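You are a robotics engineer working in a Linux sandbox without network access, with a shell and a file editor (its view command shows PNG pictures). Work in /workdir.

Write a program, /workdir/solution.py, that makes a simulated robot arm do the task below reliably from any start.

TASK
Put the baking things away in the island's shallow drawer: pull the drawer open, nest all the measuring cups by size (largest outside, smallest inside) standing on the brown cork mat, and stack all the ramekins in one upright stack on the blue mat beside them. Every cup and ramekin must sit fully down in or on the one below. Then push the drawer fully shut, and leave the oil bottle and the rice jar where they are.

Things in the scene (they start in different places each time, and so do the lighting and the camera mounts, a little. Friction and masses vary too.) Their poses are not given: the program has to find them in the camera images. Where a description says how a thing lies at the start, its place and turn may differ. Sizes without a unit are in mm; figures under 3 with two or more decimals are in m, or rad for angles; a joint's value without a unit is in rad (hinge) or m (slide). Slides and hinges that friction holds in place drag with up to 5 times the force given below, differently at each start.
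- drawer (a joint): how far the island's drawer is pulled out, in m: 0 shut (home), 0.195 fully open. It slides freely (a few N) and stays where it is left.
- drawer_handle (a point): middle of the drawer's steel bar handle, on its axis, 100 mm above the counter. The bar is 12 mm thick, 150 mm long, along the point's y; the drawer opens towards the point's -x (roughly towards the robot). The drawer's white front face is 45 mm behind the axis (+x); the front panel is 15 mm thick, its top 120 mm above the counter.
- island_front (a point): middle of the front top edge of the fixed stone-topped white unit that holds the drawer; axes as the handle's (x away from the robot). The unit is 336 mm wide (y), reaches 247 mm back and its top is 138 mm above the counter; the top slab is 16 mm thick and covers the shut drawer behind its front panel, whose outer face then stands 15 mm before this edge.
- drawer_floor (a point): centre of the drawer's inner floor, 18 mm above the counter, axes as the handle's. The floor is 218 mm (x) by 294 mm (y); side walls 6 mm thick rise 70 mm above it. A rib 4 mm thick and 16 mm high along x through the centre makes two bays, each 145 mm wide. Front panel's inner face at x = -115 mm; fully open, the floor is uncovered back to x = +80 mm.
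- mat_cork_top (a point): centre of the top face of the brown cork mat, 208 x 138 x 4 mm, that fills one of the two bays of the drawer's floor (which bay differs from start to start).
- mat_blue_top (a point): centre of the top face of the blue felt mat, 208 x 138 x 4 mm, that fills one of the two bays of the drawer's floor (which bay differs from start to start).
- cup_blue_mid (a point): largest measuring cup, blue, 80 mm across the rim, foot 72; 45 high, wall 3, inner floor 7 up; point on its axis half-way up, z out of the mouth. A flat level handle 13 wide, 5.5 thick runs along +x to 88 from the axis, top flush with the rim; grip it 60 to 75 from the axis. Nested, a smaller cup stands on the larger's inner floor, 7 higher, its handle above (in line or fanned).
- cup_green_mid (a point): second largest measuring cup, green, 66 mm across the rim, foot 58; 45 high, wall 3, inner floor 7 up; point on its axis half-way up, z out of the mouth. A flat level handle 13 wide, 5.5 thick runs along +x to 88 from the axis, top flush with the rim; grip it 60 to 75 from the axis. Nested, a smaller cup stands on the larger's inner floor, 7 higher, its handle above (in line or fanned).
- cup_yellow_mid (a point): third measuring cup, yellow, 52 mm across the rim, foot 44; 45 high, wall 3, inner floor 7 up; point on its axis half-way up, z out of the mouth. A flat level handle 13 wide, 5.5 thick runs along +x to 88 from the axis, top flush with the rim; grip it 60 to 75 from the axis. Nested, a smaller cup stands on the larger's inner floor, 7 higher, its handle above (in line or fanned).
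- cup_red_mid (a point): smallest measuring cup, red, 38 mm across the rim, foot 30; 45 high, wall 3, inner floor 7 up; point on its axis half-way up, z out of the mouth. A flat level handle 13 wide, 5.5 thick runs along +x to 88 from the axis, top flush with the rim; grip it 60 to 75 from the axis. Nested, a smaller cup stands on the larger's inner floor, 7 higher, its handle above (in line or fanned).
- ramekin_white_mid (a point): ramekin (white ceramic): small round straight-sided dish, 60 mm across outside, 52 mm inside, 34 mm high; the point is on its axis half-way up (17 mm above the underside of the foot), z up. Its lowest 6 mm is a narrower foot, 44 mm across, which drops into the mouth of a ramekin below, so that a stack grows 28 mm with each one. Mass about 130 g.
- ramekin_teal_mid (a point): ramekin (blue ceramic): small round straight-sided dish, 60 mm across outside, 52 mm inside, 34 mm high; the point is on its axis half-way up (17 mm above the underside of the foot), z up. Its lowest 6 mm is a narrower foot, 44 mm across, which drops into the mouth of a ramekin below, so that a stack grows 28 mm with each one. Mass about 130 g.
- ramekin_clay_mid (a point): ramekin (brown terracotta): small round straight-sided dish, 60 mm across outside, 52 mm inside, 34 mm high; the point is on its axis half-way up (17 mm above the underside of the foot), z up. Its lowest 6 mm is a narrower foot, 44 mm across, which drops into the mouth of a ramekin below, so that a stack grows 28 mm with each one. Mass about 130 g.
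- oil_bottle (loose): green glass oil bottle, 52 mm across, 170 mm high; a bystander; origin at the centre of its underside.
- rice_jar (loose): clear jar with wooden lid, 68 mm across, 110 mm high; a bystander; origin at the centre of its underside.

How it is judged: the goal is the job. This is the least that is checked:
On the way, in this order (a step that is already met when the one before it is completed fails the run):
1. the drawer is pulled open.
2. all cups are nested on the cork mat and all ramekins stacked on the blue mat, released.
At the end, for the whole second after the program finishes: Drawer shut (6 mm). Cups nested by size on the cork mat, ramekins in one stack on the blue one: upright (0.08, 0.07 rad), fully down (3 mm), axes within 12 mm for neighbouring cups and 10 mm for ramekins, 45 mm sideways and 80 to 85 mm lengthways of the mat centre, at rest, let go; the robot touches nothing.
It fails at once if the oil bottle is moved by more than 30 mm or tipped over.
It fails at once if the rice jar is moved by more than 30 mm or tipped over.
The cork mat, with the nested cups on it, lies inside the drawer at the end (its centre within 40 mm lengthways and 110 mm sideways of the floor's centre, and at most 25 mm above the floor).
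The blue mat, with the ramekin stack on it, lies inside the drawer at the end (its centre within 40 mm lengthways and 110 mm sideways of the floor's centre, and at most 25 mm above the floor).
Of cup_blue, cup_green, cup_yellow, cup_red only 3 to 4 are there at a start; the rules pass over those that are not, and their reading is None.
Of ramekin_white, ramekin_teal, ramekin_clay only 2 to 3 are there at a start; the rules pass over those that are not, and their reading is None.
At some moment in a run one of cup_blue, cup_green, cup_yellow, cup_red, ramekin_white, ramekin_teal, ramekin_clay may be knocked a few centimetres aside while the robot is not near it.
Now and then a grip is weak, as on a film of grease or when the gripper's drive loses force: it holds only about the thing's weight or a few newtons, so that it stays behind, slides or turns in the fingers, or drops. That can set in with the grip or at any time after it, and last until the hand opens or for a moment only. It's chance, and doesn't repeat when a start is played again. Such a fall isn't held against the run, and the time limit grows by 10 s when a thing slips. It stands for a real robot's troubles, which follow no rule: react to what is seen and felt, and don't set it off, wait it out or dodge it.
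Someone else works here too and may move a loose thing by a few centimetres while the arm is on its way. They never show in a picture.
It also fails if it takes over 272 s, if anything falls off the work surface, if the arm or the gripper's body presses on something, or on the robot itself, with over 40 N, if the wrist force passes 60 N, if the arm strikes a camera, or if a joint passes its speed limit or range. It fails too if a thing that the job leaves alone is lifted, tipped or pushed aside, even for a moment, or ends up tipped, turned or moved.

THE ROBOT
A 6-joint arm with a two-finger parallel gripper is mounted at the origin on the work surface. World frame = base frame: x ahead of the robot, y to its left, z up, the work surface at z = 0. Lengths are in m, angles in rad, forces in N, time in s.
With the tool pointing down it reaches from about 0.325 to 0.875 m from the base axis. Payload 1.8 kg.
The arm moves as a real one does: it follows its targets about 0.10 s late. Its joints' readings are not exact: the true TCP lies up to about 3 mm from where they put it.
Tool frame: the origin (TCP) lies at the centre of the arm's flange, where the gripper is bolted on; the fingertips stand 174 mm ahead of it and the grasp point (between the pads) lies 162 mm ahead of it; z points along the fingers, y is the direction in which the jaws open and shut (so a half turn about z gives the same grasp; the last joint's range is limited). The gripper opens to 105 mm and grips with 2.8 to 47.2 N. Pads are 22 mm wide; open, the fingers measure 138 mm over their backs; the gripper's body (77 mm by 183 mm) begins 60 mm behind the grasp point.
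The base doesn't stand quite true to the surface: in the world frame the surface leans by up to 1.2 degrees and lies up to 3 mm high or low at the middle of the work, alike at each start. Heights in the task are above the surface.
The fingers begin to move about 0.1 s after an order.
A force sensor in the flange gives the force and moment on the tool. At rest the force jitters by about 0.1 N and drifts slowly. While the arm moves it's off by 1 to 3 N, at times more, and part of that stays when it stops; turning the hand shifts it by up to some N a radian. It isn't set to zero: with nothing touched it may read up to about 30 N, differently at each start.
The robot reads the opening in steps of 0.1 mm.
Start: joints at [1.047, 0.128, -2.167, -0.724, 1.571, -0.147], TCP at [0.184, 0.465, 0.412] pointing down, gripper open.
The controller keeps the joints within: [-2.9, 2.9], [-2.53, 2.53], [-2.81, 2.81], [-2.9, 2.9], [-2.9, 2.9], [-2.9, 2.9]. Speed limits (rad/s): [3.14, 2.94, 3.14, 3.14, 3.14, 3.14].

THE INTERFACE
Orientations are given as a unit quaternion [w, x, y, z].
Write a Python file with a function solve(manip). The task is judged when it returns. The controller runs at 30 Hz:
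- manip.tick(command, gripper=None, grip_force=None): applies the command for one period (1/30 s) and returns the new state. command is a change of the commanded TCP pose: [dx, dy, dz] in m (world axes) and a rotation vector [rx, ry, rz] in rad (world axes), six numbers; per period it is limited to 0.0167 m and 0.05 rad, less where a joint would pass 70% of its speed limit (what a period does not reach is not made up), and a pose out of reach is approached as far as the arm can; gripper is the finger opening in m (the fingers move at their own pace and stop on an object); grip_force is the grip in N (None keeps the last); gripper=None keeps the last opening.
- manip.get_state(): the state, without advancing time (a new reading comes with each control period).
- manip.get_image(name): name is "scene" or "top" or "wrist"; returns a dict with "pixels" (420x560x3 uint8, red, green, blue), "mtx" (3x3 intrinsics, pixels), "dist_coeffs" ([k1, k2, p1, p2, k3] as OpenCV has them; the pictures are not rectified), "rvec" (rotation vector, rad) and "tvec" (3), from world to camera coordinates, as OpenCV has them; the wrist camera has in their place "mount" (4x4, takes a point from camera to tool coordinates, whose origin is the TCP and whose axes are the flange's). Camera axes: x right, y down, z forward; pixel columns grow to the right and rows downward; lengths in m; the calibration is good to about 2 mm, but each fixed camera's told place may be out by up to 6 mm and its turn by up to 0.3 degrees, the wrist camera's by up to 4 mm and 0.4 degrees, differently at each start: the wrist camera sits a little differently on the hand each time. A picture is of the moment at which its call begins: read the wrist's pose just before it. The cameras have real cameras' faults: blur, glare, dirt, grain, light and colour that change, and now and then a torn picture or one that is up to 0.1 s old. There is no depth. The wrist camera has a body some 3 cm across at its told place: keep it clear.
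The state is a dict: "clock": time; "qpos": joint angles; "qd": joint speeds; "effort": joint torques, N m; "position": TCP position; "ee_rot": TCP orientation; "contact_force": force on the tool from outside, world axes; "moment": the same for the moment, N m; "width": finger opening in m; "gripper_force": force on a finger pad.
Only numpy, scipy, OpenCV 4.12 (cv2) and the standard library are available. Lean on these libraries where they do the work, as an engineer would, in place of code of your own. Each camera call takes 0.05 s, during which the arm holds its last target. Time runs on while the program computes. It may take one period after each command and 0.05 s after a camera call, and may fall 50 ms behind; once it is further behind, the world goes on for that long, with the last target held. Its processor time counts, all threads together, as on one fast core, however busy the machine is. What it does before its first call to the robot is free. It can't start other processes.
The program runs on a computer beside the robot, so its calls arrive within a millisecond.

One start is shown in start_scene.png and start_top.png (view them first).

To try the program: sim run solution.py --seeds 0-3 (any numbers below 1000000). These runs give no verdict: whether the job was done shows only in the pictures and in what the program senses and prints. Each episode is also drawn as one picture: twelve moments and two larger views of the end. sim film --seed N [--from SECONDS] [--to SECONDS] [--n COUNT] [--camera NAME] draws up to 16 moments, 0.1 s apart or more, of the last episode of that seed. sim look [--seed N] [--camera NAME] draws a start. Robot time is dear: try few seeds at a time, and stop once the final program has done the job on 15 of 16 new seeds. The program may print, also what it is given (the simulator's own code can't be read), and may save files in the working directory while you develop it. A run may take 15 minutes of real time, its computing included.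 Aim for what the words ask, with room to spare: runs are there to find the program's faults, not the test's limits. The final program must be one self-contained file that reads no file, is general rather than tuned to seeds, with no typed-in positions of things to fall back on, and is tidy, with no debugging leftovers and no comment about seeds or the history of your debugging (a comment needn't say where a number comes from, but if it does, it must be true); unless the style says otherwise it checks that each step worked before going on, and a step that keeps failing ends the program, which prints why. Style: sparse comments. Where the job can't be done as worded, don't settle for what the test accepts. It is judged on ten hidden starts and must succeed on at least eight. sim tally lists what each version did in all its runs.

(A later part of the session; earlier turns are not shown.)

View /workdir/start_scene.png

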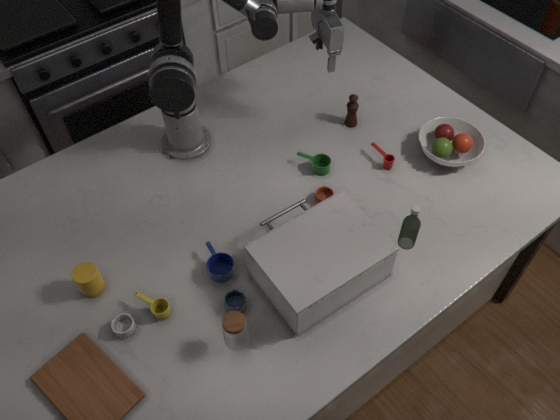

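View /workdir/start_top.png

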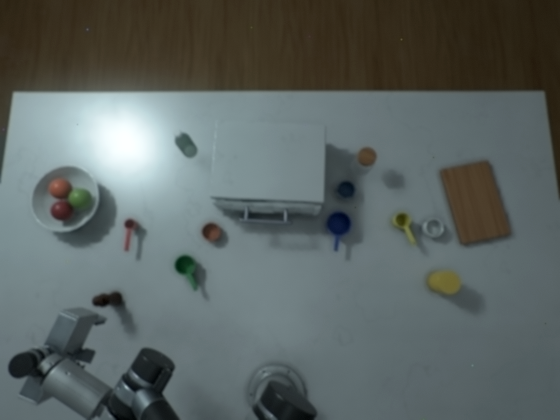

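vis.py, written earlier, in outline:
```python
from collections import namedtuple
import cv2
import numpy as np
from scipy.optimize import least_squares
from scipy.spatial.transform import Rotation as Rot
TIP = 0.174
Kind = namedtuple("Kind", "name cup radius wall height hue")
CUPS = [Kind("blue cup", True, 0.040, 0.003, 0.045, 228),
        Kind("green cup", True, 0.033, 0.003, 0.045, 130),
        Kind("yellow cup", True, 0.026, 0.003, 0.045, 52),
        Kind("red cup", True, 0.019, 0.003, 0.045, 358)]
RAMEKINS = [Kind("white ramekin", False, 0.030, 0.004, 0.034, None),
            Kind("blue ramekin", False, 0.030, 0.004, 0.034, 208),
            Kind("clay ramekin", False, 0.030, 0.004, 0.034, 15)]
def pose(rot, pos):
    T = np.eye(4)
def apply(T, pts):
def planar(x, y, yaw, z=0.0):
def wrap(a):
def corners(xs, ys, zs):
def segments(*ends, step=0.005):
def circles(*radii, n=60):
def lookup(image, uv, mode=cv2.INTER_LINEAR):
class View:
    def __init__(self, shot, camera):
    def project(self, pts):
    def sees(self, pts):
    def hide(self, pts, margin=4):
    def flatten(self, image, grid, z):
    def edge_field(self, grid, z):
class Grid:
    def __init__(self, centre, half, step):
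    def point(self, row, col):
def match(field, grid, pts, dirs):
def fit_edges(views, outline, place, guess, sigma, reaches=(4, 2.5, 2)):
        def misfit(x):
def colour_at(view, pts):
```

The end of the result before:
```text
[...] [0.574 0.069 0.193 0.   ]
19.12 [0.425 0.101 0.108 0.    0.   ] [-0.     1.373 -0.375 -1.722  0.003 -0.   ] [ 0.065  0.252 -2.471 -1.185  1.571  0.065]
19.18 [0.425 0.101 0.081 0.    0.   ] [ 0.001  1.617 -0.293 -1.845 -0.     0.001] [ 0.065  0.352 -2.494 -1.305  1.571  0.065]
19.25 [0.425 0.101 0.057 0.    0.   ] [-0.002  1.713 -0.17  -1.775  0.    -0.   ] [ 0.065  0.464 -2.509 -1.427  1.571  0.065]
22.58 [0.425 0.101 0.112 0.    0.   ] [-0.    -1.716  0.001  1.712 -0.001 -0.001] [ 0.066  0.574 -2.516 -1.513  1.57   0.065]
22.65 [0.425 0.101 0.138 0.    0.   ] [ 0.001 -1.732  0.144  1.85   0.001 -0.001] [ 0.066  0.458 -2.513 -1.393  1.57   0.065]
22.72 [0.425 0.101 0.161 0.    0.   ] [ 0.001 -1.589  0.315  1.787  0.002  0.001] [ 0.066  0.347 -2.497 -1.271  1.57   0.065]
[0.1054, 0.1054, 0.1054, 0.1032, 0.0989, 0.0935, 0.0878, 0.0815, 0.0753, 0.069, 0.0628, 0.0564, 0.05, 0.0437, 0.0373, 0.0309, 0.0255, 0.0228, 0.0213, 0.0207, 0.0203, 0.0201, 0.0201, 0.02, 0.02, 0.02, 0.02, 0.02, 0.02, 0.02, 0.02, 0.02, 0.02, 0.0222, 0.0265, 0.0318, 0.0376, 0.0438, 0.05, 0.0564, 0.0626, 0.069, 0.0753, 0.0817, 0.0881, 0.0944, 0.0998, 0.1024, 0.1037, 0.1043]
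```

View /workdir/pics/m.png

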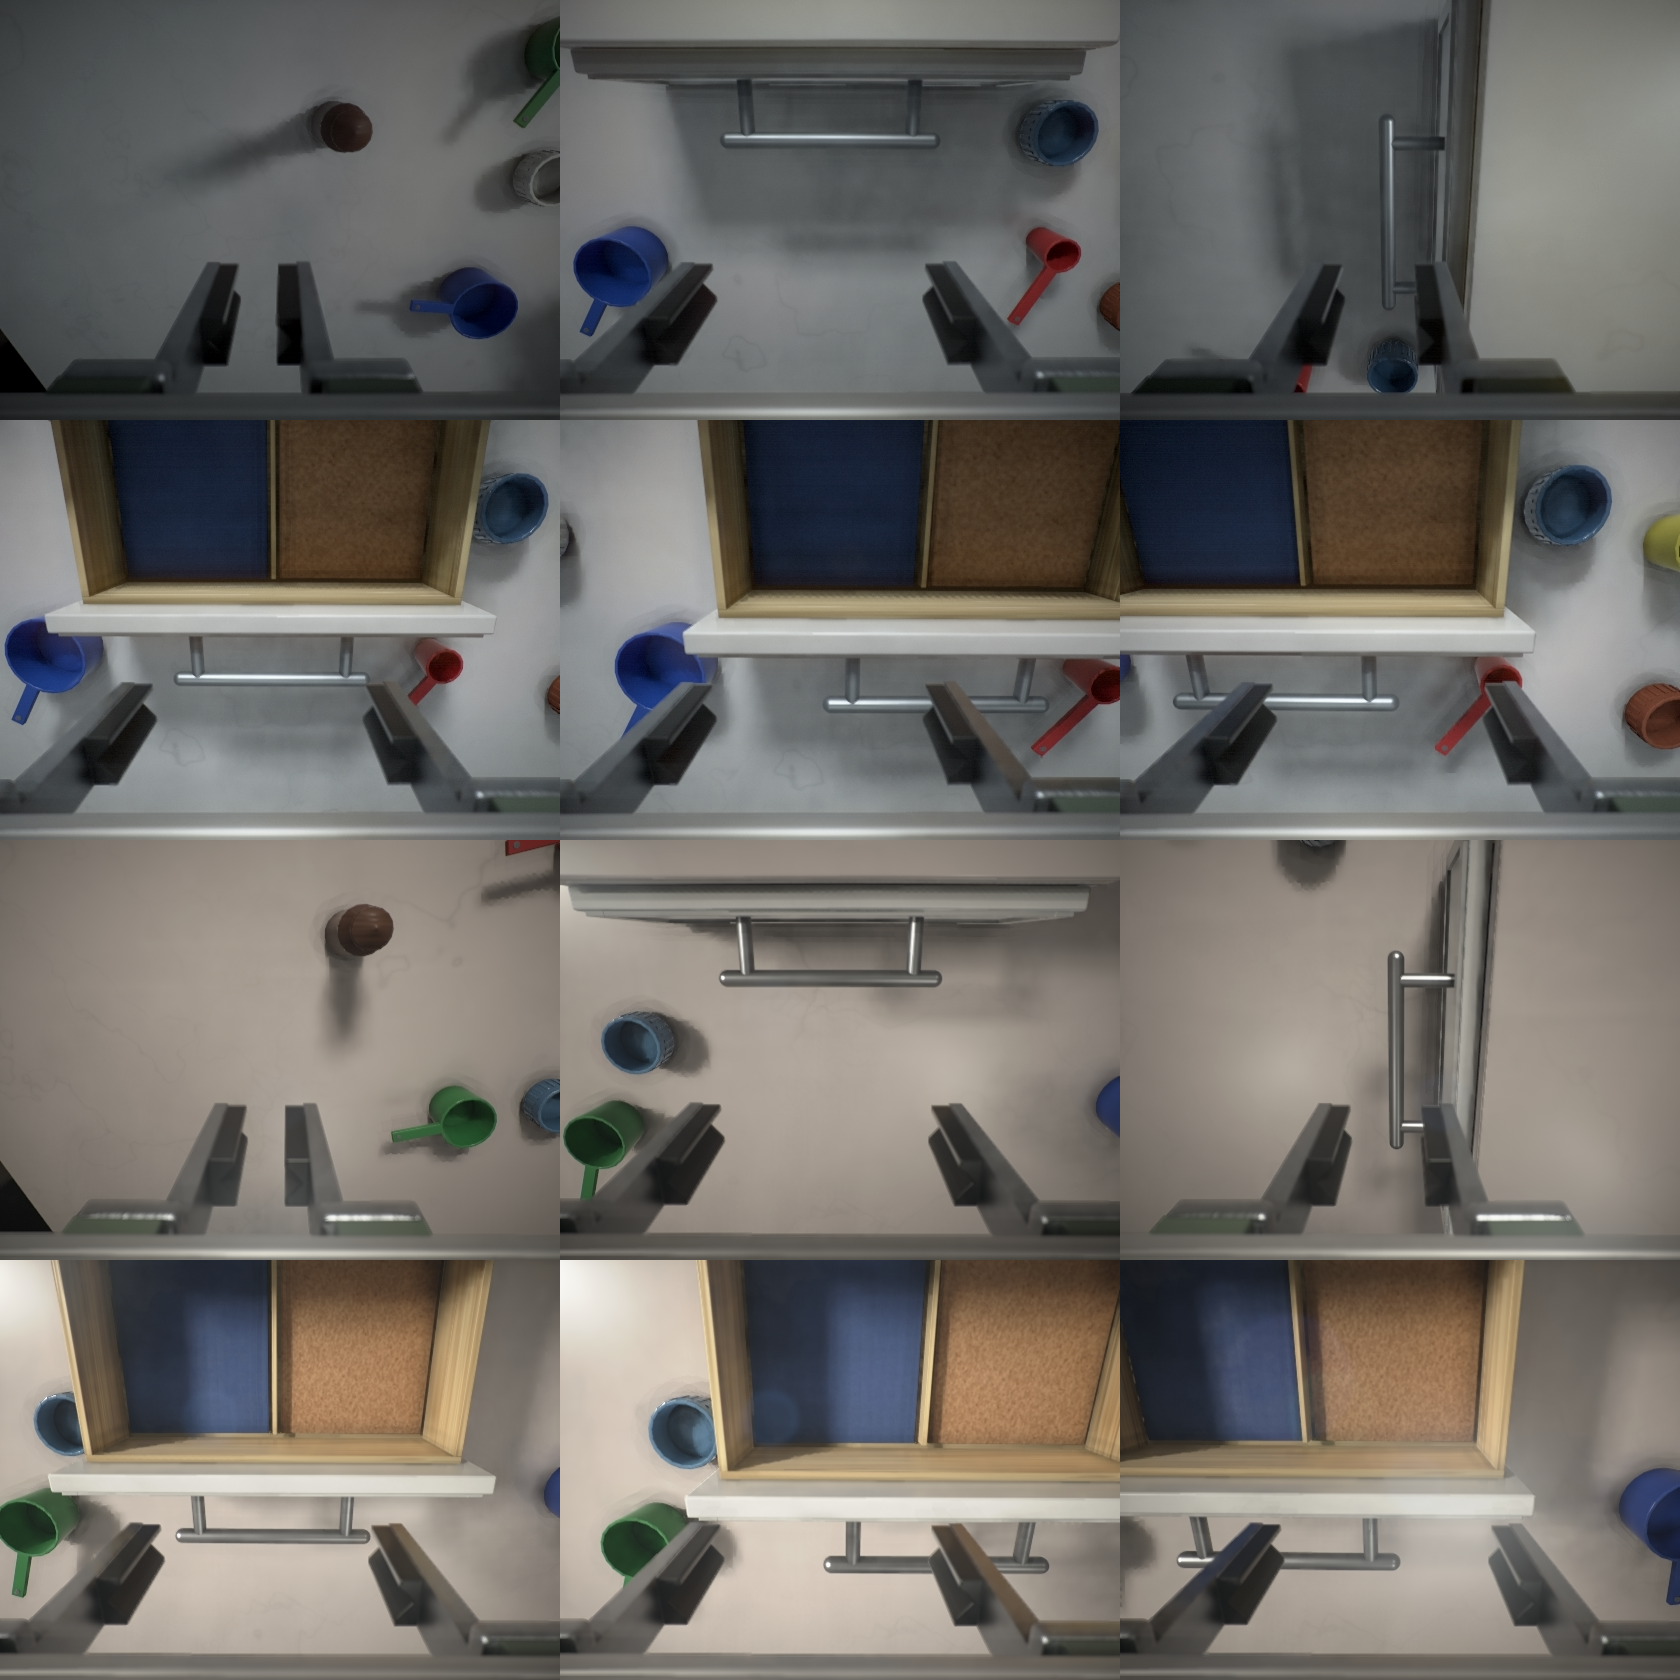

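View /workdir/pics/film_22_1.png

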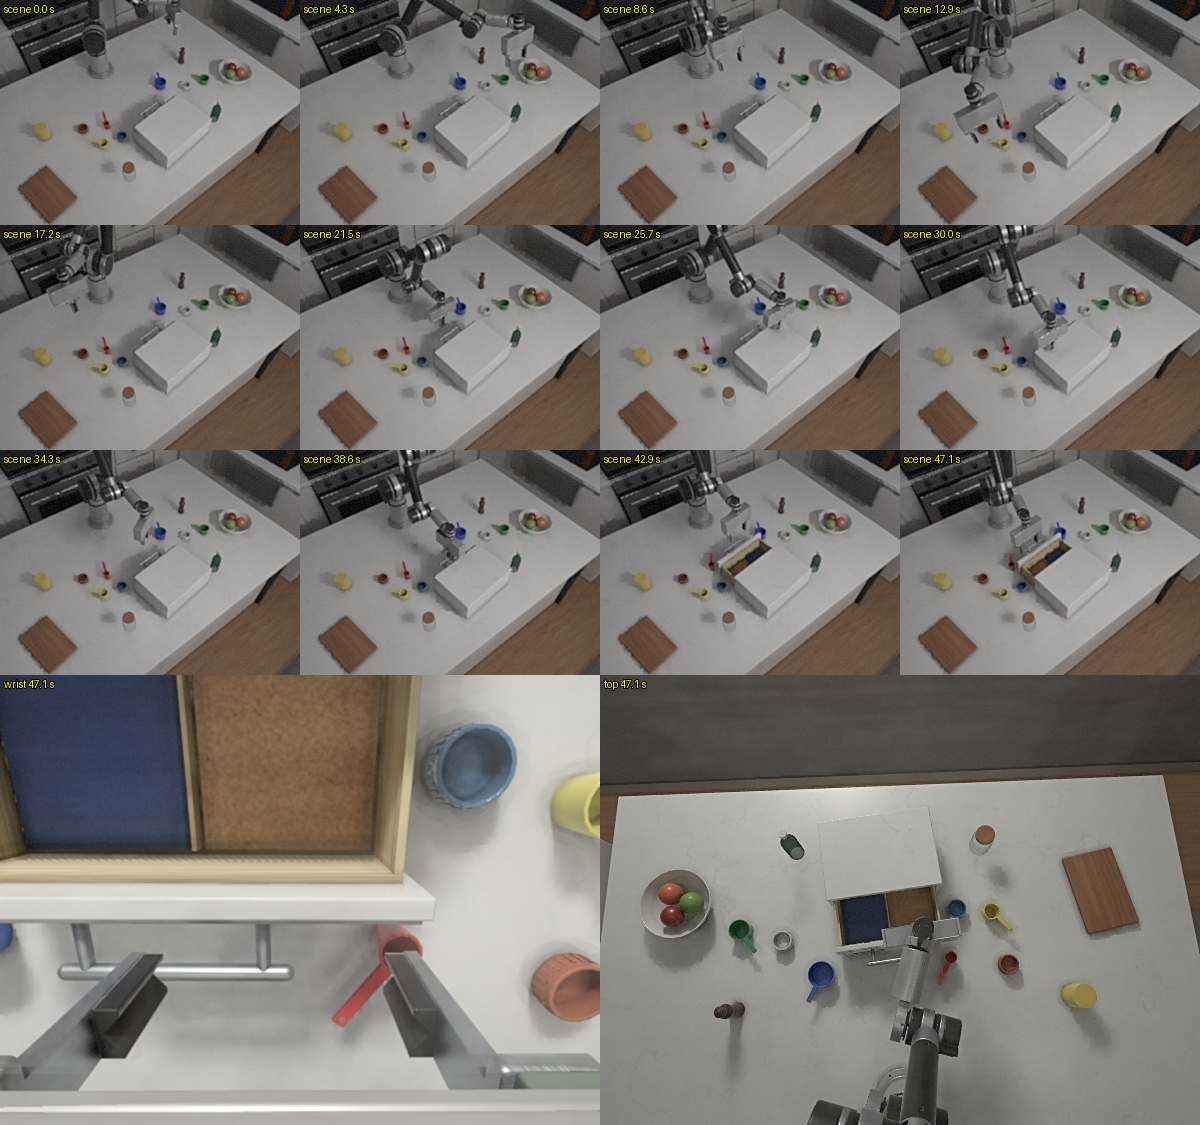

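```bash
cd /workdir; cat > t7.py <<'E'
import pickle,glob,time
from vis import *
np.set_printoptions(precision=2,suppress=True,linewidth=150)
def outline(w,xf=.011,xr=-.010,zt=.174,zb=.131):
    e=[]
    for s in(-1,1):
        y=s*w/2
        e+=[((xf,y+s*.001,zt),(xf,y+s*.008,zt)),((xr,y+s*.001,zb),(xr,y+s*.007,zb))]
        if w>.05 or s<0: e+=[((xr,y,zb+.003),(xr,y,zt-.003))]
    return segments(*e,step=.001)
def fl(s): return pose(Rot.from_quat(s['ee_rot'],scalar_first=True),s['position'])
out=[]
for f in sorted(glob.glob('d/q_*.pkl')):
    o=pickle.load(open(f,'rb')); M=o['views'][0][1]['mount']
    for s,sh,tag in o['views'][:5]+o['views'][-4:-3]:
      for dw in (0,):
        x,q=fit_edges([View(sh,M)],outline(s['width']+dw),lambda x:planar(-x[0],-x[1],0,-x[2]),np.zeros(3),np.ones(3)*.004,(10,6,3,2)); print(tag,s['width'],x*1000,q)
    V=[]
    x,q=fit_edges([View(sh,M) for s,sh,t in o['views'][2:6]],outline(.1054),lambda x:planar(-x[0],-x[1],0,-x[2]),np.zeros(3),np.ones(3)*.004,(10,6,3,2))
    M=M.copy();M[:3,3]+=x-[.0013,0,.0023]
    for s,sh,tag in o['views'][:12]:
        if tag=='shut': continue
        T=fl(s); v=View(sh,T@M); v.valid[384:]=0
        for g in(-1,1): v.hide(apply(T,corners((-.013,.013),(g*s['width']/2,g*(s['width']/2+.018)),(.08,TIP)))); v.hide(apply(T,corners((-.012,.012),(g*s['width']/2,g*.12),(.08,.105))))
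        V.append(v)
    t=time.time()
    g=Grid((.52,0),(.36,.7),.003); H=np.zeros((g.ny,g.nx)); Fs=[]
    for v in V:
        l=cv2.GaussianBlur(v.log,(0,0),.7)
        gx, gy = cv2.Scharr(l, -1, 1, 0, scale=1 / 32), cv2.Scharr(l, -1, 0, 1, scale=1 / 32)
        xx,yy,xy=(a.sum(2) for a in (gx*gx,gy*gy,gx*gy)); z=(xx-yy-2j*xy)/(xx+yy+.035**2)*np.exp(2j*np.arctan2(v.camera[1,0],v.camera[0,0]))*v.valid
        Fs.append(cv2.GaussianBlur(np.float32(np.dstack([z.real,z.imag,v.valid])),(0,0),1.))
    Z=np.arange(0,.181,.006); S=[]
    for z in Z:
        a=sum(v.flatten(F,g,z) for v,F in zip(V,Fs))
        S.append(np.hypot(a[...,0],a[...,1])/(np.maximum(a[...,2],3)+.5))
    S=np.array(S); print(time.time()-t)
    from scipy import ndimage
    row=[]
    for th in(.5,.62):
        ok=S>th
        H=(ok*(Z[:,None,None]+.01)).max(0)
        row.append(cv2.applyColorMap(np.uint8(H.T[::-1,::-1]/.19*255),cv2.COLORMAP_JET))
    Sb=ndimage.uniform_filter(S**2,(1,5,5)); H=np.where(S.max(0)>.55,Z[Sb.argmax(0)]+.01,0)
    row.append(cv2.applyColorMap(np.uint8(H.T[::-1,::-1]/.19*255),cv2.COLORMAP_JET))
    sh=o['top'];v=View(sh,np.linalg.inv(pose(Rot.from_rotvec(sh['rvec']),sh['tvec'])))
    row.append(np.clip(v.flatten(v.rgb,g,.03)*200,0,255).astype('uint8').transpose(1,0,2)[::-1,::-1,::-1])
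    out.append(np.vstack(row))
cv2.imwrite('pics/m.png',cv2.resize(np.hstack(out),None,fx=1.7,fy=1.7,interpolation=cv2.INTER_NEAREST))
E
python3 t7.py
```

View /workdir/pics/m.png

```text
start 0.105376 [2.   2.22 2.84] 0.81
shut 0.019979999999999998 [  9.05   3.48 -13.55] 0.9365079365079365
survey 0.104932 [2.24 2.22 2.9 ] 0.84
survey 0.104932 [2.29 2.24 2.83] 0.87
survey 0.104932 [2.07 2.31 3.21] 0.92
bar2 0.035963999999999996 [0.9  1.68 4.53] 0.9841269841269841
1.776472568511963
start 0.105376 [ 3.5  -0.88  1.83] 0.86
shut 0.019979999999999998 [ 0.49 -1.95  5.49] 0.9841269841269841
survey 0.104932 [ 3.28 -1.06 -0.44] 0.88
survey 0.104932 [ 2.89 -1.18  2.43] 0.82
survey 0.104932 [ 3.17 -1.09  2.11] 0.86
bar2 0.035963999999999996 [ 1.92 -1.64  3.83] 0.7777777777777778
1.3828842639923096
```

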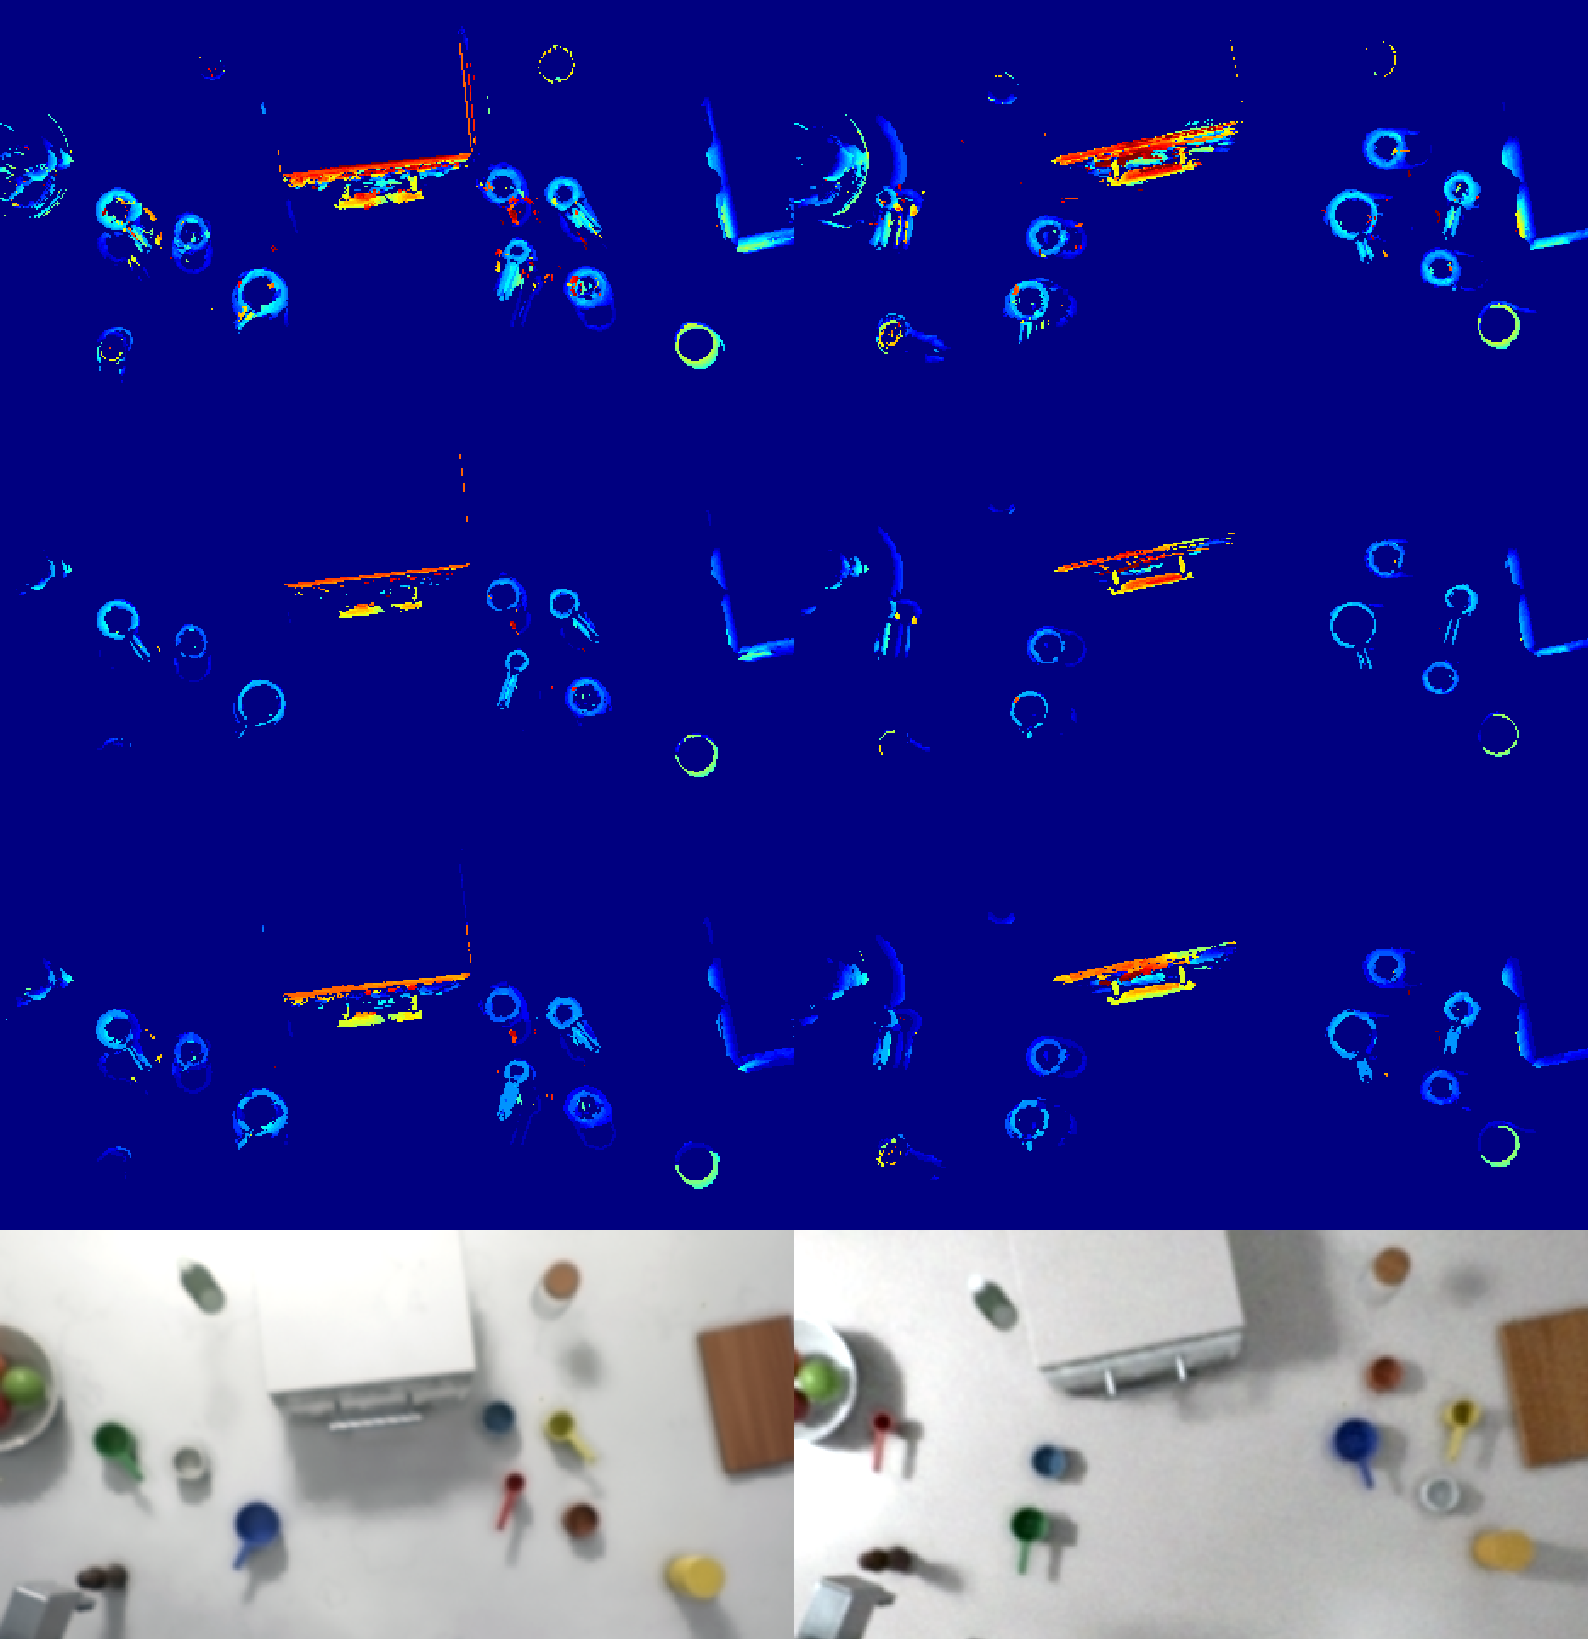

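```bash
cd /workdir; cat > solution.py <<'E'
"""Put the measuring cups and the ramekins away in the island's drawer."""
from collections import deque, namedtuple
from dataclasses import dataclass, replace

import cv2
import numpy as np
from scipy import fft
from scipy.optimize import least_squares
from scipy.spatial.transform import Rotation as Rot

cv2.setNumThreads(1)

DT = 1 / 30
TIP = 0.174
WIDE = 0.105
CRUISE = 0.19
STROKE = 0.195
MAT_TOP = 0.022
BAY = 0.0745
HANDLE_END, HANDLE_HALF, HANDLE_GRIP = 0.088, 0.0065, 0.070
FAN = 0.35
ROOM = 0.007
TRIES = 5

Kind = namedtuple("Kind", "name cup radius wall height rise hue")
CUPS = [Kind("blue cup", True, 0.040, 0.003, 0.045, 0.007, 228),
        Kind("green cup", True, 0.033, 0.003, 0.045, 0.007, 125),
        Kind("yellow cup", True, 0.026, 0.003, 0.045, 0.007, 50),
        Kind("red cup", True, 0.019, 0.003, 0.045, 0.007, 0)]
RAMEKINS = [Kind("white ramekin", False, 0.030, 0.004, 0.034, 0.028, None),
            Kind("blue ramekin", False, 0.030, 0.004, 0.034, 0.028, 212),
            Kind("clay ramekin", False, 0.030, 0.004, 0.034, 0.028, 14)]
KINDS = CUPS + RAMEKINS

Grasp = namedtuple("Grasp", "room hand opening width")


class Failure(Exception):
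    """A step kept failing."""


class Mishap(Exception):
    """A step failed and may be tried again."""


# ---------------------------------------------------------------- geometry

def pose(rot, pos):
    T = np.eye(4)
    T[:3, :3], T[:3, 3] = rot.as_matrix(), pos
    return T


def level(x, y, z, yaw=0.0):
    c, s = np.cos(yaw), np.sin(yaw)
    return np.array([[c, -s, 0, x], [s, c, 0, y], [0, 0, 1, z], [0, 0, 0, 1]])


def apply(T, pts):
    return np.asarray(pts) @ T[:3, :3].T + T[:3, 3]


def wrap(a):
    return (a + np.pi) % (2 * np.pi) - np.pi


def heading(T):
    return np.arctan2(T[1, 0], T[0, 0])


def corners(xs, ys, zs):
    return np.array([(x, y, z) for x in xs for y in ys for z in zs])


def segments(*ends, step=0.004):
    """An outline of straight edges: points, and the direction at each."""
    pts, dirs = [], []
    for a, b in np.array(ends, float):
        length = np.linalg.norm(b - a)
        n = max(3, round(length / step))
        pts.append(a + np.outer((np.arange(n) + 0.5) / n, b - a))
        dirs.append(np.tile((b - a) / length, (n, 1)))
    return np.vstack(pts), np.vstack(dirs)


def circle(radius, n=72):
    a = np.linspace(0, 2 * np.pi, n, endpoint=False)
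    return radius * np.c_[np.cos(a), np.sin(a), 0 * a], np.c_[-np.sin(a), np.cos(a), 0 * a]


def rectangle(x0, x1, half, z):
    a, b, c, d = corners((x0, x1), (-half, half), (z,))
    return segments((a, b), (b, d), (d, c), (c, a))


def join(*outlines):
    return tuple(np.vstack(part) for part in zip(*outlines))


def rim(kind):
    return join(circle(kind.radius), circle(kind.radius - kind.wall))


def top_outline(kind):
    if not kind.cup:
        return rim(kind)
    sides = [((kind.radius + 0.004, y, 0), (HANDLE_END - 0.002, y, 0)) for y in (-HANDLE_HALF, HANDLE_HALF)]
    return join(rim(kind), segments(*sides, step=0.002))


# The island's frame lies on the counter under the middle of the shut drawer's handle.
BAR = rectangle(-0.006, 0.006, 0.075, 0.100)
PANEL = rectangle(0.045, 0.060, 0.161, 0.120)
SLAB = rectangle(0.060, 0.307, 0.168, 0.138)
TRAY = rectangle(0.063, 0.260, 0.153, 0.088)
SLAB_FRONT = tuple(part[SLAB[0][:, 0] < 0.16] for part in SLAB)
FLOOR_X = 0.175


@dataclass
class Item:
    kind: Kind
    at: np.ndarray  # rim centre x, y, z and the handle's heading
    confirmed: bool = False

    def points(self):
        return apply(level(*self.at), top_outline(self.kind)[0][::2])


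# ---------------------------------------------------------------- vision

def lookup(image, uv, mode=cv2.INTER_LINEAR):
    out = cv2.remap(image, np.float32(uv).reshape(len(uv), -1, 2), None, mode)
    return out.reshape(uv.shape[:-1] + image.shape[2:])


class Grid:
    """A level raster; columns run along x, rows along y."""

    def __init__(self, centre, half, step):
        half = np.broadcast_to(half, 2)
        self.x, self.y = np.asarray(centre[:2]) - half
        self.nx, self.ny = (int(n) + 1 for n in 2 * half / step)
        self.step = step

    def point(self, row, col):
        return np.stack([self.x + col * self.step, self.y + row * self.step], -1)

    def peaks(self, score, least):
        rows, cols = np.nonzero((score > least) & (score == cv2.dilate(score, np.ones((9, 9), np.uint8))))
        return sorted(zip(score[rows, cols], self.point(rows, cols)), key=lambda peak: -peak[0])

    def kernel(self, outline):
        pts, dirs = outline
        n = int(np.abs(pts[:, :2]).max() / self.step) + 2
        col, row = np.int32(pts[:, :2] / self.step + n + 0.5).T
        angle = 2 * np.arctan2(dirs[:, 1], dirs[:, 0])
        kernel = np.zeros((2 * n + 1, 2 * n + 1, 3), np.float32)
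        np.add.at(kernel, (row, col), np.c_[np.cos(angle), np.sin(angle), np.ones(len(pts))] / len(pts))
        return kernel

    def match(self, field, outline, least_seen=0.75):
        """How well the visible part of a level outline, centred on each cell, follows the edge field."""
        a, b, seen = (cv2.filter2D(plane, -1, kernel, borderType=cv2.BORDER_CONSTANT)
                      for plane, kernel in zip(cv2.split(field), cv2.split(self.kernel(outline))))
        return (a + b) / np.maximum(seen, least_seen)


class View:
    """An undistorted, white-balanced wrist picture with the camera's pose."""

    def __init__(self, shot, maps, flange, mount, width):
        self.K, self.camera = shot["mtx"], flange @ mount
        raw = np.float32(shot["pixels"])
        few = raw[:380:8, ::8].reshape(-1, 3) + 1
        sat = np.ptp(few, axis=1) / few.max(1)
        few = few[sat <= max(0.25, np.percentile(sat, 15))]
        white = np.median(few[few.sum(1) >= np.median(few.sum(1))], 0)
        rgb = cv2.remap(raw, *maps, cv2.INTER_CUBIC, borderMode=cv2.BORDER_REPLICATE)
        self.rgb = np.maximum(cv2.transform(cv2.GaussianBlur(rgb, (0, 0), 0.6), np.diag(1 / white)), 0)
        self.valid = np.zeros(raw.shape[:2], np.uint8)
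        self.valid[3:384, 3:-3] = 1
        self.cached_field = None
        for side in (-1, 1) if width is not None else ():
            y = side * width / 2
            self.hide(apply(flange, corners((-0.012, 0.012), (y, y + side * 0.017), (0.08, TIP))))
            self.hide(apply(flange, corners((-0.012, 0.012), (y, y + side * 0.065), (0.08, 0.105))))

    def hide(self, pts):
        hull = cv2.convexHull(np.int32(self.project(pts)))
        cv2.fillConvexPoly(self.valid, hull, 0)
        cv2.polylines(self.valid, [hull], True, 0, 7)

    def project(self, pts):
        q = (np.asarray(pts) - self.camera[:3, 3]) @ self.camera[:3, :3] @ self.K.T
        return q[..., :2] / np.maximum(q[..., 2:], 0.01)

    def sees(self, pts):
        return lookup(self.valid, self.project(pts), cv2.INTER_NEAREST) > 0

    def colours(self, pts):
        return lookup(self.rgb, self.project(pts))

    def flatten(self, image, grid, z):
        cell = np.array([[grid.step, 0, grid.x], [0, grid.step, grid.y], [0, 0, z], [0, 0, 1]])
        H = self.K @ np.linalg.inv(self.camera)[:3] @ cell
        return cv2.warpPerspective(image, H, (grid.nx, grid.ny), flags=cv2.INTER_LINEAR | cv2.WARP_INVERSE_MAP)

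    def field(self, grid, z):
        """Edges laid on a level plane: direction as a doubled angle times saturating strength, and visibility."""
        if self.cached_field is None:
            log = cv2.GaussianBlur(cv2.log(self.rgb + 0.15), (0, 0), 0.7)
            gx, gy = cv2.Scharr(log, -1, 1, 0, scale=1 / 32), cv2.Scharr(log, -1, 0, 1, scale=1 / 32)
            xx, yy, xy = (cv2.transform(g, np.ones((1, 3))) for g in (gx * gx, gy * gy, gx * gy))
            seen = np.float32(self.valid)
            gain = seen / (xx + yy + 0.035 ** 2)
            turn = level(0, 0, 0, 2 * heading(self.camera))[:3, :3]
            self.cached_field = cv2.transform(cv2.merge([(yy - xx) * gain, 2 * xy * gain, seen]), turn)
        return self.flatten(self.cached_field, grid, z)


def merged_field(views, grid, z, least=1.0):
    total = sum(view.field(grid, z) for view in views)
    return total / np.maximum(total[..., 2:], least)


def fit_edges(views, outline, place, guess, sigma, reaches=(4, 2.5, 2)):
    """Draw an outline, posed by place(x), onto the edges in the views. Returns x and the share that fits."""
    x = guess = np.array(guess, float)
    pts, dirs = outline
    sigma = np.broadcast_to(sigma, x.shape)

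    def nearest_edges(view, T, reach):
        steps = np.arange(-reach - 1, reach + 1.01, 0.5)
        uv = view.project(apply(T, pts))
        along = view.project(apply(T, pts + 1e-4 * dirs)) - uv
        normal = along[:, ::-1] * [1, -1] / (np.linalg.norm(along, axis=1, keepdims=True) + 1e-9)
        profile = lookup(view.rgb, uv[:, None] + steps[:, None] * normal[:, None])
        slope = np.linalg.norm(profile[:, 2:] - profile[:, :-2], axis=2)
        mid = slope[:, 1:-1]
        peak = (mid >= slope[:, :-2]) & (mid > slope[:, 2:])
        i, k = np.arange(len(uv)), (peak * mid * np.exp(-0.5 * (steps[2:-2] / reach) ** 2)).argmax(1)
        a, b, c = slope[i, k], slope[i, k + 1], slope[i, k + 2]
        shift = steps[k + 2] + np.clip(0.25 * (a - c) / np.minimum(a - 2 * b + c, -1e-6), -0.5, 0.5)
        weight = np.clip((peak[i, k] * b / (profile.mean((1, 2)) + 0.15) - 0.02) / 0.1, 0, 1)
        seen = view.sees(apply(T, pts))
        return view, pts[seen], normal[seen], (uv + shift[:, None] * normal)[seen], weight[seen]

    def misfit(x):
        T = place(x)
        return np.concatenate([((view.project(apply(T, p)) - uv) * n).sum(1) for view, p, n, uv, _ in found])

    for reach in reaches:
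        found = [nearest_edges(view, place(x), reach) for view in views]
        weights = np.concatenate([f[-1] for f in found])
        if weights.sum() < 10:
            return guess, 0.0
        x = least_squares(lambda x: np.r_[misfit(x) * weights, 0.5 * (x - guess) / sigma], x, x_scale=sigma,
                          loss="soft_l1", f_scale=0.4, ftol=1e-3, max_nfev=12).x
    return x, float(np.mean((np.abs(misfit(x)) < 1) & (weights > 0.2)))


def looks_like(kind, rgb):
    hsv = cv2.cvtColor(np.float32(rgb).reshape(-1, 1, 3), cv2.COLOR_RGB2HSV).reshape(np.shape(rgb))
    if kind.hue is None:
        return (hsv[..., 1] < 0.2) & (hsv[..., 2] > 0.3)
    return (hsv[..., 1] > 0.2) & (np.abs((hsv[..., 0] - kind.hue + 180) % 360 - 180) < 30)


def right_colour(view, kind, T):
    pts = apply(T, join(*(circle(r, 24) for r in (kind.radius - 0.002, 0.7 * kind.radius)))[0])
    pts = pts[view.sees(pts)]
    return len(pts) > 10 and bool(looks_like(kind, np.median(view.colours(pts), 0)))


def find_handle(view, kind, centre):
    """Heading of the strip of the cup's colour that leaves its rim, and how clear it is."""
    angles = np.radians(np.arange(0, 360, 1.5))
    strip = corners(np.linspace(kind.radius + 0.006, 0.083, 12), (-0.011, -0.004, 0.004, 0.011), (0,))
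    pts = np.array([apply(level(*centre, a), strip) for a in angles])
    rgb = view.colours(pts).reshape(len(angles), 12, 4, 3)
    inside = (looks_like(kind, rgb)[..., 1:3] & view.sees(pts).reshape(-1, 12, 4)[..., 1:3]).all(2)
    contrast = np.linalg.norm(np.log(rgb[:, :, (0, 3)] + 0.15) - np.log(rgb[:, :, (1, 2)] + 0.15), axis=3)
    score = (inside * np.minimum(contrast / 0.3, 1).mean(2)).mean(1)
    return angles[score.argmax()], score.max()


def rims_in(view, kinds, grid, z, least):
    """(score, kind, centre) of the rims, all of one size, that a view shows at height z."""
    peaks = grid.peaks(grid.match(view.field(grid, z), rim(kinds[0])), least)
    return [(score, kind, np.r_[xy, z]) for score, xy in peaks[:12] for kind in kinds
            if right_colour(view, kind, level(*xy, z))]


def find_item(view, kind, near, reach, heights):
    """Pose of an upright item whose rim is near one of the heights, or None."""
    grid = Grid(near, reach + kind.radius, 0.001)
    rims = [r for z in heights for r in rims_in(view, [kind], grid, z, 0.35)]
    for _, _, centre in sorted(rims, key=lambda r: -r[0])[:3]:
        yaw, clear = find_handle(view, kind, centre) if kind.cup else (0.0, 1.0)
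        at, share = fit_edges([view], top_outline(kind), lambda x: level(*x), [*centre, yaw], [0.003] * 3 + [0.05])
        if clear > 0.35 and share > 0.35:
            return at
    return None


def find_items(views):
    """The cups and ramekins that stand on the counter."""
    rims = [(*r, view) for view in views for kinds in [[cup] for cup in CUPS] + [RAMEKINS]
            for r in rims_in(view, kinds, Grid(view.camera[:2, 3], 0.27, 0.0015), kinds[0].height, 0.4)]
    ranked = []
    for score, kind, centre, view in rims:
        others = [(s, v) for s, k, c, v in rims if k == kind and v is not view and np.linalg.norm(c - centre) < 0.009]
        yaw, clear = find_handle(view, kind, centre) if kind.cup else (0.0, 1.0)
        score += max((s for s, _ in others), default=0.3)
        if score > 1.0 and clear > 0.45:
            ranked.append((score, kind, [*centre, yaw], [view] + [v for _, v in others]))
    items = {}
    for _, kind, at, seen_in in sorted(ranked, key=lambda r: -r[0]):
        if kind not in items and all(np.linalg.norm(i.at[:2] - at[:2]) > 0.04 for i in items.values()):
            at, _ = fit_edges(seen_in, top_outline(kind), lambda x: level(*x), at, [0.003] * 3 + [0.05])
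            items[kind] = Item(kind, at)
    return items


def find_island(views):
    grid = Grid((0.6, 0), (0.25, 0.4), 0.003)
    parts = [(merged_field(views, grid, part[0][0, 2]), part) for part in (BAR, SLAB_FRONT)]
    best = (0, 0, 0, 0)
    for yaw in np.radians(np.arange(-32, 33, 2)):
        turn = level(0, 0, 0, yaw)
        score = sum(grid.match(field, [apply(turn, p) for p in part], 1) for field, part in parts) / 2
        best = max(best, (score.max(), *grid.point(*np.unravel_index(score.argmax(), score.shape)), yaw))
    at, share = fit_edges(views, join(BAR, SLAB_FRONT), lambda x: level(*x), [*best[1:3], 0, best[3]],
                          [0.005] * 3 + [0.03])
    return level(*at) if best[0] > 0.3 and share > 0.25 else None


def find_clutter(views, items, island):
    """Points (x, y, top) on everything else: round things by stereo, flat things by their colour."""
    grid = Grid((0.52, 0), (0.38, 0.76), 0.003)
    shape = fft.next_fast_len(grid.ny + 45), fft.next_fast_len(grid.nx + 45)

    def spectrum(planes):
        return fft.fft2(np.complex64(planes[..., 0] + 1j * planes[..., 1]), shape)

    def foreign(xy, margin):
        local = apply(np.linalg.inv(island), np.c_[xy, np.zeros(len(xy))])
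        keep = (np.abs(local[:, 1]) > 0.175) | (local[:, 0] < -0.02)
        for item in items:
            keep &= np.linalg.norm(xy[:, None] - item.points()[:, :2], axis=2).min(1) > margin
            keep &= np.linalg.norm(xy - item.at[:2], axis=1) > item.kind.radius
        return keep

    rings = {}
    for radius in np.r_[np.arange(0.012, 0.041, 0.002), np.arange(0.096, 0.125, 0.003)]:
        kernel = grid.kernel(circle(radius, 180))
        padded = np.zeros(shape + (3,), np.float32)
        padded[:len(kernel), :len(kernel)] = kernel
        rings[radius] = spectrum(np.roll(padded, -(len(kernel) // 2), (0, 1))).conj()
    found = []
    for z in np.r_[0, np.arange(0.054, 0.18, 0.007)]:
        edges = spectrum(merged_field(views, grid, z, 2.5))
        for radius, ring in rings.items():
            if radius < 0.05 or 0 < z < 0.1:
                score = np.ascontiguousarray(fft.ifft2(edges * ring).real[:grid.ny, :grid.nx])
                least = 0.42 if radius < 0.05 else 0.2
                if score.max() > least:
                    found += [(s, xy, z, radius) for s, xy in grid.peaks(score, least)]
    return found
E
cat > t8.py <<'E'
import pickle,glob,time
from solution import *
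np.set_printoptions(precision=2,suppress=True,linewidth=150)
def pads():
    e=[]
    for s in(-1,1):
        y=s*.105/2
        e+=[((.0097,y+s*.001,.1717),(.0097,y+s*.008,.1717)),((-.0113,y,.132),(-.0113,y,.169)),((-.0113,y+s*.001,.1287),(-.0113,y+s*.007,.1287))]
    return segments(*e,step=.001)
def fl(s): return pose(Rot.from_quat(s['ee_rot'],scalar_first=True),s['position'])
def load(f):
    o=pickle.load(open(f,'rb')); vs=[v for v in o['views'] if len(v)==2 or v[2] in('start','survey')]; sh=vs[0][1]; M=sh['mount'].copy()
    maps=cv2.initUndistortRectifyMap(sh['mtx'],sh['dist_coeffs'],None,sh['mtx'],(560,420),cv2.CV_32FC1)
    x,q=fit_edges([View(v[1],maps,np.eye(4),M,None) for v in vs[1:7]],pads(),lambda x:level(*-x),np.zeros(3),.004,(10,6,3,2)); print(f,x*1000,q)
    M[:3,3]+=x
    return o,[View(v[1],maps,fl(v[0]),M,v[0]['width']) for v in vs]
if __name__=='__main__':
  for f in sorted(glob.glob('d/q_*.pkl'))+sorted(glob.glob('d/s_*.pkl')):
    o,V=load(f); t=time.time(); it=find_items(V); t1=time.time(); I=find_island(V); t2=time.time()
    for k,i in it.items(): print('  ',k.name,i.at*[1000,1000,1000,57.3])
    print('  island',I[:3,3]*1000,heading(I),t1-t,t2-t1)
    if 'q_' in f:
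        F=find_clutter(V,it.values(),I); print(time.time()-t2); done=[]
        for s,xy,z,r in sorted(F,key=lambda a:-a[0]):
            if sum(np.linalg.norm(xy-d)<.03 for d in done)<3: print('     %.2f'%s,xy*1000,'z %.0f r %.0f'%(z*1000,r*1000)); done.append(xy)
E
python3 t8.py
```

```text
d/q_1799216791642058414.pkl [0.93 2.25 0.6 ] 0.8916666666666667
   clay ramekin [ 375.34 -335.11   32.22   -0.22]
   red cup [ 437.76 -213.15   43.55  161.17]
   yellow cup [ 539.96 -294.57   45.48  222.67]
   green cup [510.73 492.81  43.52 216.59]
   blue ramekin [ 553.94 -187.01   33.8    -5.36]
   white ramekin [472.09 363.14  32.37   4.98]
   blue cup [363.51 239.45  43.01 153.94]
  island [530.21  26.97   1.65] 0.1087604318570459 3.367741107940674 1.0861849784851074
2.3858375549316406
     0.83 [ 272. -529.] z 82 r 34
     0.74 [ 272. -529.] z 82 r 32
     0.74 [512. 488.] z 54 r 30
     0.73 [ 275. -529.] z 89 r 34
     0.71 [ 371. -337.] z 0 r 30
     0.69 [ 371. -337.] z 0 r 32
     0.69 [ 374. -337.] z 0 r 28
     0.68 [ 767. -283.] z 110 r 30
     0.67 [512. 491.] z 54 r 28
     0.66 [512. 488.] z 54 r 32
     0.62 [ 767. -280.] z 103 r 32
     0.61 [ 770. -280.] z 103 r 30
     0.60 [ 539. -295.] z 54 r 24
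     0.60 [365. 239.] z 0 r 36
     0.59 [767. 329.] z 0 r 22
     0.58 [362. 239.] z 0 r 40
     0.58 [767. 329.] z 0 r 24
     0.58 [365. 236.] z 0 r 38
     0.58 [ 539. -295.] z 54 r 22
     0.57 [599. 638.] z 54 r 34
     0.56 [560. 695.] z 68 r 30
     0.56 [560. 692.] z 61 r 32
     0.56 [560. 689.] z 68 r 32
     0.55 [473. 362.] z 0 r 30
     0.55 [770. 329.] z 0 r 20
     0.55 [ 539. -292.] z 54 r 20
     0.54 [629. 704.] z 61 r 36
     0.54 [473. 359.] z 0 r 28
     0.53 [ 554. -184.] z 0 r 36
     0.53 [476. 362.] z 0 r 32
     0.52 [269. 503.] z 0 r 26
     0.52 [269. 503.] z 0 r 24
     0.51 [632. 707.] z 54 r 36
     0.51 [ 557. -184.] z 0 r 34
     0.51 [275. 503.] z 0 r 22
     0.50 [ 554. -184.] z 0 r 38
     0.50 [599. 638.] z 61 r 34
     0.49 [629. 698.] z 68 r 36
     0.48 [ 512. -223.] z 166 r 18
     0.47 [599. 641.] z 54 r 36
     0.46 [ 515. -226.] z 159 r 18
     0.46 [ 437. -214.] z 0 r 16
     0.44 [ 440. -217.] z 54 r 16
     0.42 [ 518. -217.] z 145 r 20
     0.42 [ 443. -217.] z 54 r 14
     0.36 [596. 683.] z 68 r 108
     0.34 [596. 686.] z 61 r 108
     0.33 [596. 683.] z 75 r 108
     0.20 [ 545. -640.] z 54 r 96
d/q_1799216792168053063.pkl [ 2.04 -1.02 -0.25] 0.8566666666666667
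   clay ramekin [ 622.49 -341.24   33.76    5.15]
   white ramekin [ 409.9  -441.9    34.66    3.55]
   blue cup [ 503.04 -286.17   44.02  199.33]
   blue ramekin [463.44 252.1   32.85  -0.08]
   yellow cup [ 547.71 -476.23   46.26  164.04]
   red cup [530.5  537.16  42.12 172.2 ]
   green cup [350.83 283.1   44.69 170.46]
  island [575.35  69.75   1.67] 0.19424301960397322 2.8300976753234863 1.1398036479949951
2.0789828300476074
     0.71 [ 308. -544.] z 82 r 34
     0.68 [ 311. -541.] z 89 r 34
     0.66 [ 548. -472.] z 54 r 22
     0.64 [ 308. -544.] z 75 r 36
     0.64 [ 410. -442.] z 0 r 28
     0.64 [ 620. -346.] z 0 r 32
     0.63 [ 548. -475.] z 54 r 24
     0.63 [ 620. -346.] z 0 r 30
     0.62 [530. 533.] z 54 r 16
     0.61 [ 413. -442.] z 0 r 26
     0.61 [ 413. -439.] z 0 r 30
     0.61 [ 623. -343.] z 0 r 34
     0.60 [530. 533.] z 54 r 14
     0.59 [ 776. -331.] z 110 r 30
     0.58 [ 548. -472.] z 54 r 20
     0.57 [ 503. -289.] z 54 r 38
     0.57 [ 779. -331.] z 103 r 32
     0.56 [ 503. -289.] z 54 r 36
     0.55 [464. 251.] z 0 r 32
     0.54 [464. 248.] z 0 r 34
     0.54 [725. 335.] z 0 r 22
     0.54 [ 779. -331.] z 103 r 30
     0.53 [515. 503.] z 103 r 14
     0.53 [464. 248.] z 0 r 36
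     0.52 [728. 332.] z 0 r 24
     0.52 [530. 536.] z 54 r 18
     0.52 [353. 284.] z 0 r 30
     0.51 [560. 692.] z 61 r 34
     0.51 [560. 695.] z 54 r 34
     0.51 [599. 638.] z 54 r 34
     0.51 [ 506. -286.] z 0 r 36
     0.50 [599. 635.] z 61 r 34
     0.50 [515. 500.] z 110 r 14
     0.50 [515. 503.] z 103 r 16
     0.49 [353. 284.] z 0 r 32
     0.48 [725. 335.] z 110 r 24
     0.48 [290. 530.] z 117 r 16
     0.48 [350. 281.] z 0 r 34
     0.48 [599. 638.] z 61 r 32
     0.47 [560. 689.] z 68 r 34
     0.47 [629. 701.] z 61 r 36
     0.47 [629. 701.] z 61 r 34
     0.47 [632. 704.] z 54 r 34
     0.46 [461. 221.] z 0 r 34
     0.43 [299. 527.] z 0 r 18
     0.43 [290. 527.] z 0 r 26
     0.39 [599. 680.] z 68 r 108
     0.34 [599. 677.] z 68 r 105
     0.34 [599. 674.] z 75 r 105
d/s_1799216204102366485.pkl [0.57 2.16 0.92] 0.89
   red cup [ 436.77 -213.02   43.95  161.32]
   blue cup [363.24 239.35  41.61 153.9 ]
   clay ramekin [ 373.34 -333.87   31.03   -0.01]
   yellow cup [ 538.6  -294.51   41.72  221.68]
   green cup [510.73 493.48  41.47 216.92]
   blue ramekin [ 553.84 -186.86   33.34    5.38]
   white ramekin [472.76 362.77  32.73  -8.51]
  island [528.09  28.02   3.  ] 0.10678300512502716 2.3655521869659424 1.3738484382629395
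d/s_1799216204563287527.pkl [-1.52 -0.72  1.99] 0.87
   blue cup [ 543.8  -464.72   42.1   158.7 ]
   green cup [ 482.56 -244.98   43.84  151.99]
   yellow cup [633.7  331.7   40.7  198.67]
   clay ramekin [ 598.59 -277.79   33.08    7.38]
   blue ramekin [ 488.39 -376.98   31.31   -0.3 ]
   white ramekin [508.6  308.64  32.92   5.84]
  island [509.71  35.5   -2.34] 0.03088759970924322 2.3085501194000244 1.1520671844482422
d/s_1799216205027289579.pkl [ 0.87 -1.87  1.01] 0.8783333333333333
   red cup [ 564.35 -305.61   42.51  186.73]
   green cup [543.87 238.85  44.54 153.67]
   blue ramekin [475.81 355.33  32.3   -1.71]
   blue cup [510.26 510.79  40.39 231.73]
   white ramekin [ 375.47 -467.9     3.66    0.  ]
  island [570.13  12.58  -1.75] -0.03773383110008301 1.9258522987365723 1.1795620918273926
d/s_1799216207271180066.pkl [ 1.69 -1.05 -0.  ] 0.86
   blue cup [ 500.85 -285.81   42.56  197.65]
   clay ramekin [ 620.49 -342.1    33.31    1.75]
   red cup [530.47 537.4   43.07 172.58]
   blue ramekin [464.38 253.77  32.28   0.42]
   yellow cup [ 546.91 -477.02   41.84  162.42]
   green cup [352.46 284.43  45.64 172.1 ]
   white ramekin [ 408.48 -439.03   27.68    0.  ]
  island [572.71  70.74  -1.51] 0.182735979001284 1.9442284107208252 1.1751799583435059
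d/s_1799216242346585515.pkl [-1.84 -0.8  -2.76] 0.8216666666666667
   red cup [560.07 456.3   43.61 172.94]
   blue cup [512.06 336.7   40.85 215.03]
   green cup [ 487.95 -278.73   42.26  181.64]
   yellow cup [ 530.2  -380.88   43.59  172.85]
   blue ramekin [ 463.52 -514.65   32.97    0.18]
   white ramekin [ 622.16 -280.94   35.13    5.72]
  island [629.33   3.39  -1.12] -0.0015194636338046082 1.7854454517364502 1.1533472537994385
d/s_1799216243983285057.pkl [-3.89 -1.31  8.33] 0.7533333333333333
   white ramekin [555.6  395.71  27.1    7.95]
   clay ramekin [ 501.05 -317.76   24.73    0.51]
   blue cup [606.1  297.91  34.48 162.96]
   red cup [363.33 425.1   30.69 229.69]
   green cup [ 643.88 -414.85   35.76  170.88]
  island [532.54 -65.01  -3.48] -0.27715364580139523 2.0784926414489746 1.2104747295379639
d/s_1799216246420965492.pkl [-0.94  0.4   1.14] 0.8166666666666667
   red cup [ 662.04 -326.04   40.85  205.1 ]
   clay ramekin [524.18 176.49  31.5   -0.22]
   blue cup [656.92 390.57  41.67 205.83]
   green cup [ 499.81 -422.86   42.72  152.18]
   blue ramekin [ 545.73 -337.14   32.     -0.69]
  island [617.23  29.98  -0.31] -0.0418714398981472 1.816711187362671 1.1832051277160645
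d/s_1799216247067440274.pkl [-1.24 -2.    2.96] 0.855
   blue cup [426.67 396.71  44.71 171.26]
   green cup [ 557.75 -235.82   43.48  187.16]
   yellow cup [ 555.17 -482.33   42.35  176.66]
   red cup [517.8  496.85  44.43 178.29]
   clay ramekin [580.56 286.3   34.01  -0.31]
   white ramekin [ 603.6  -376.71   35.69    3.17]
  island [614.68 -77.84  -0.23] -0.08607055018570144 1.722757339477539 1.1596930027008057
```

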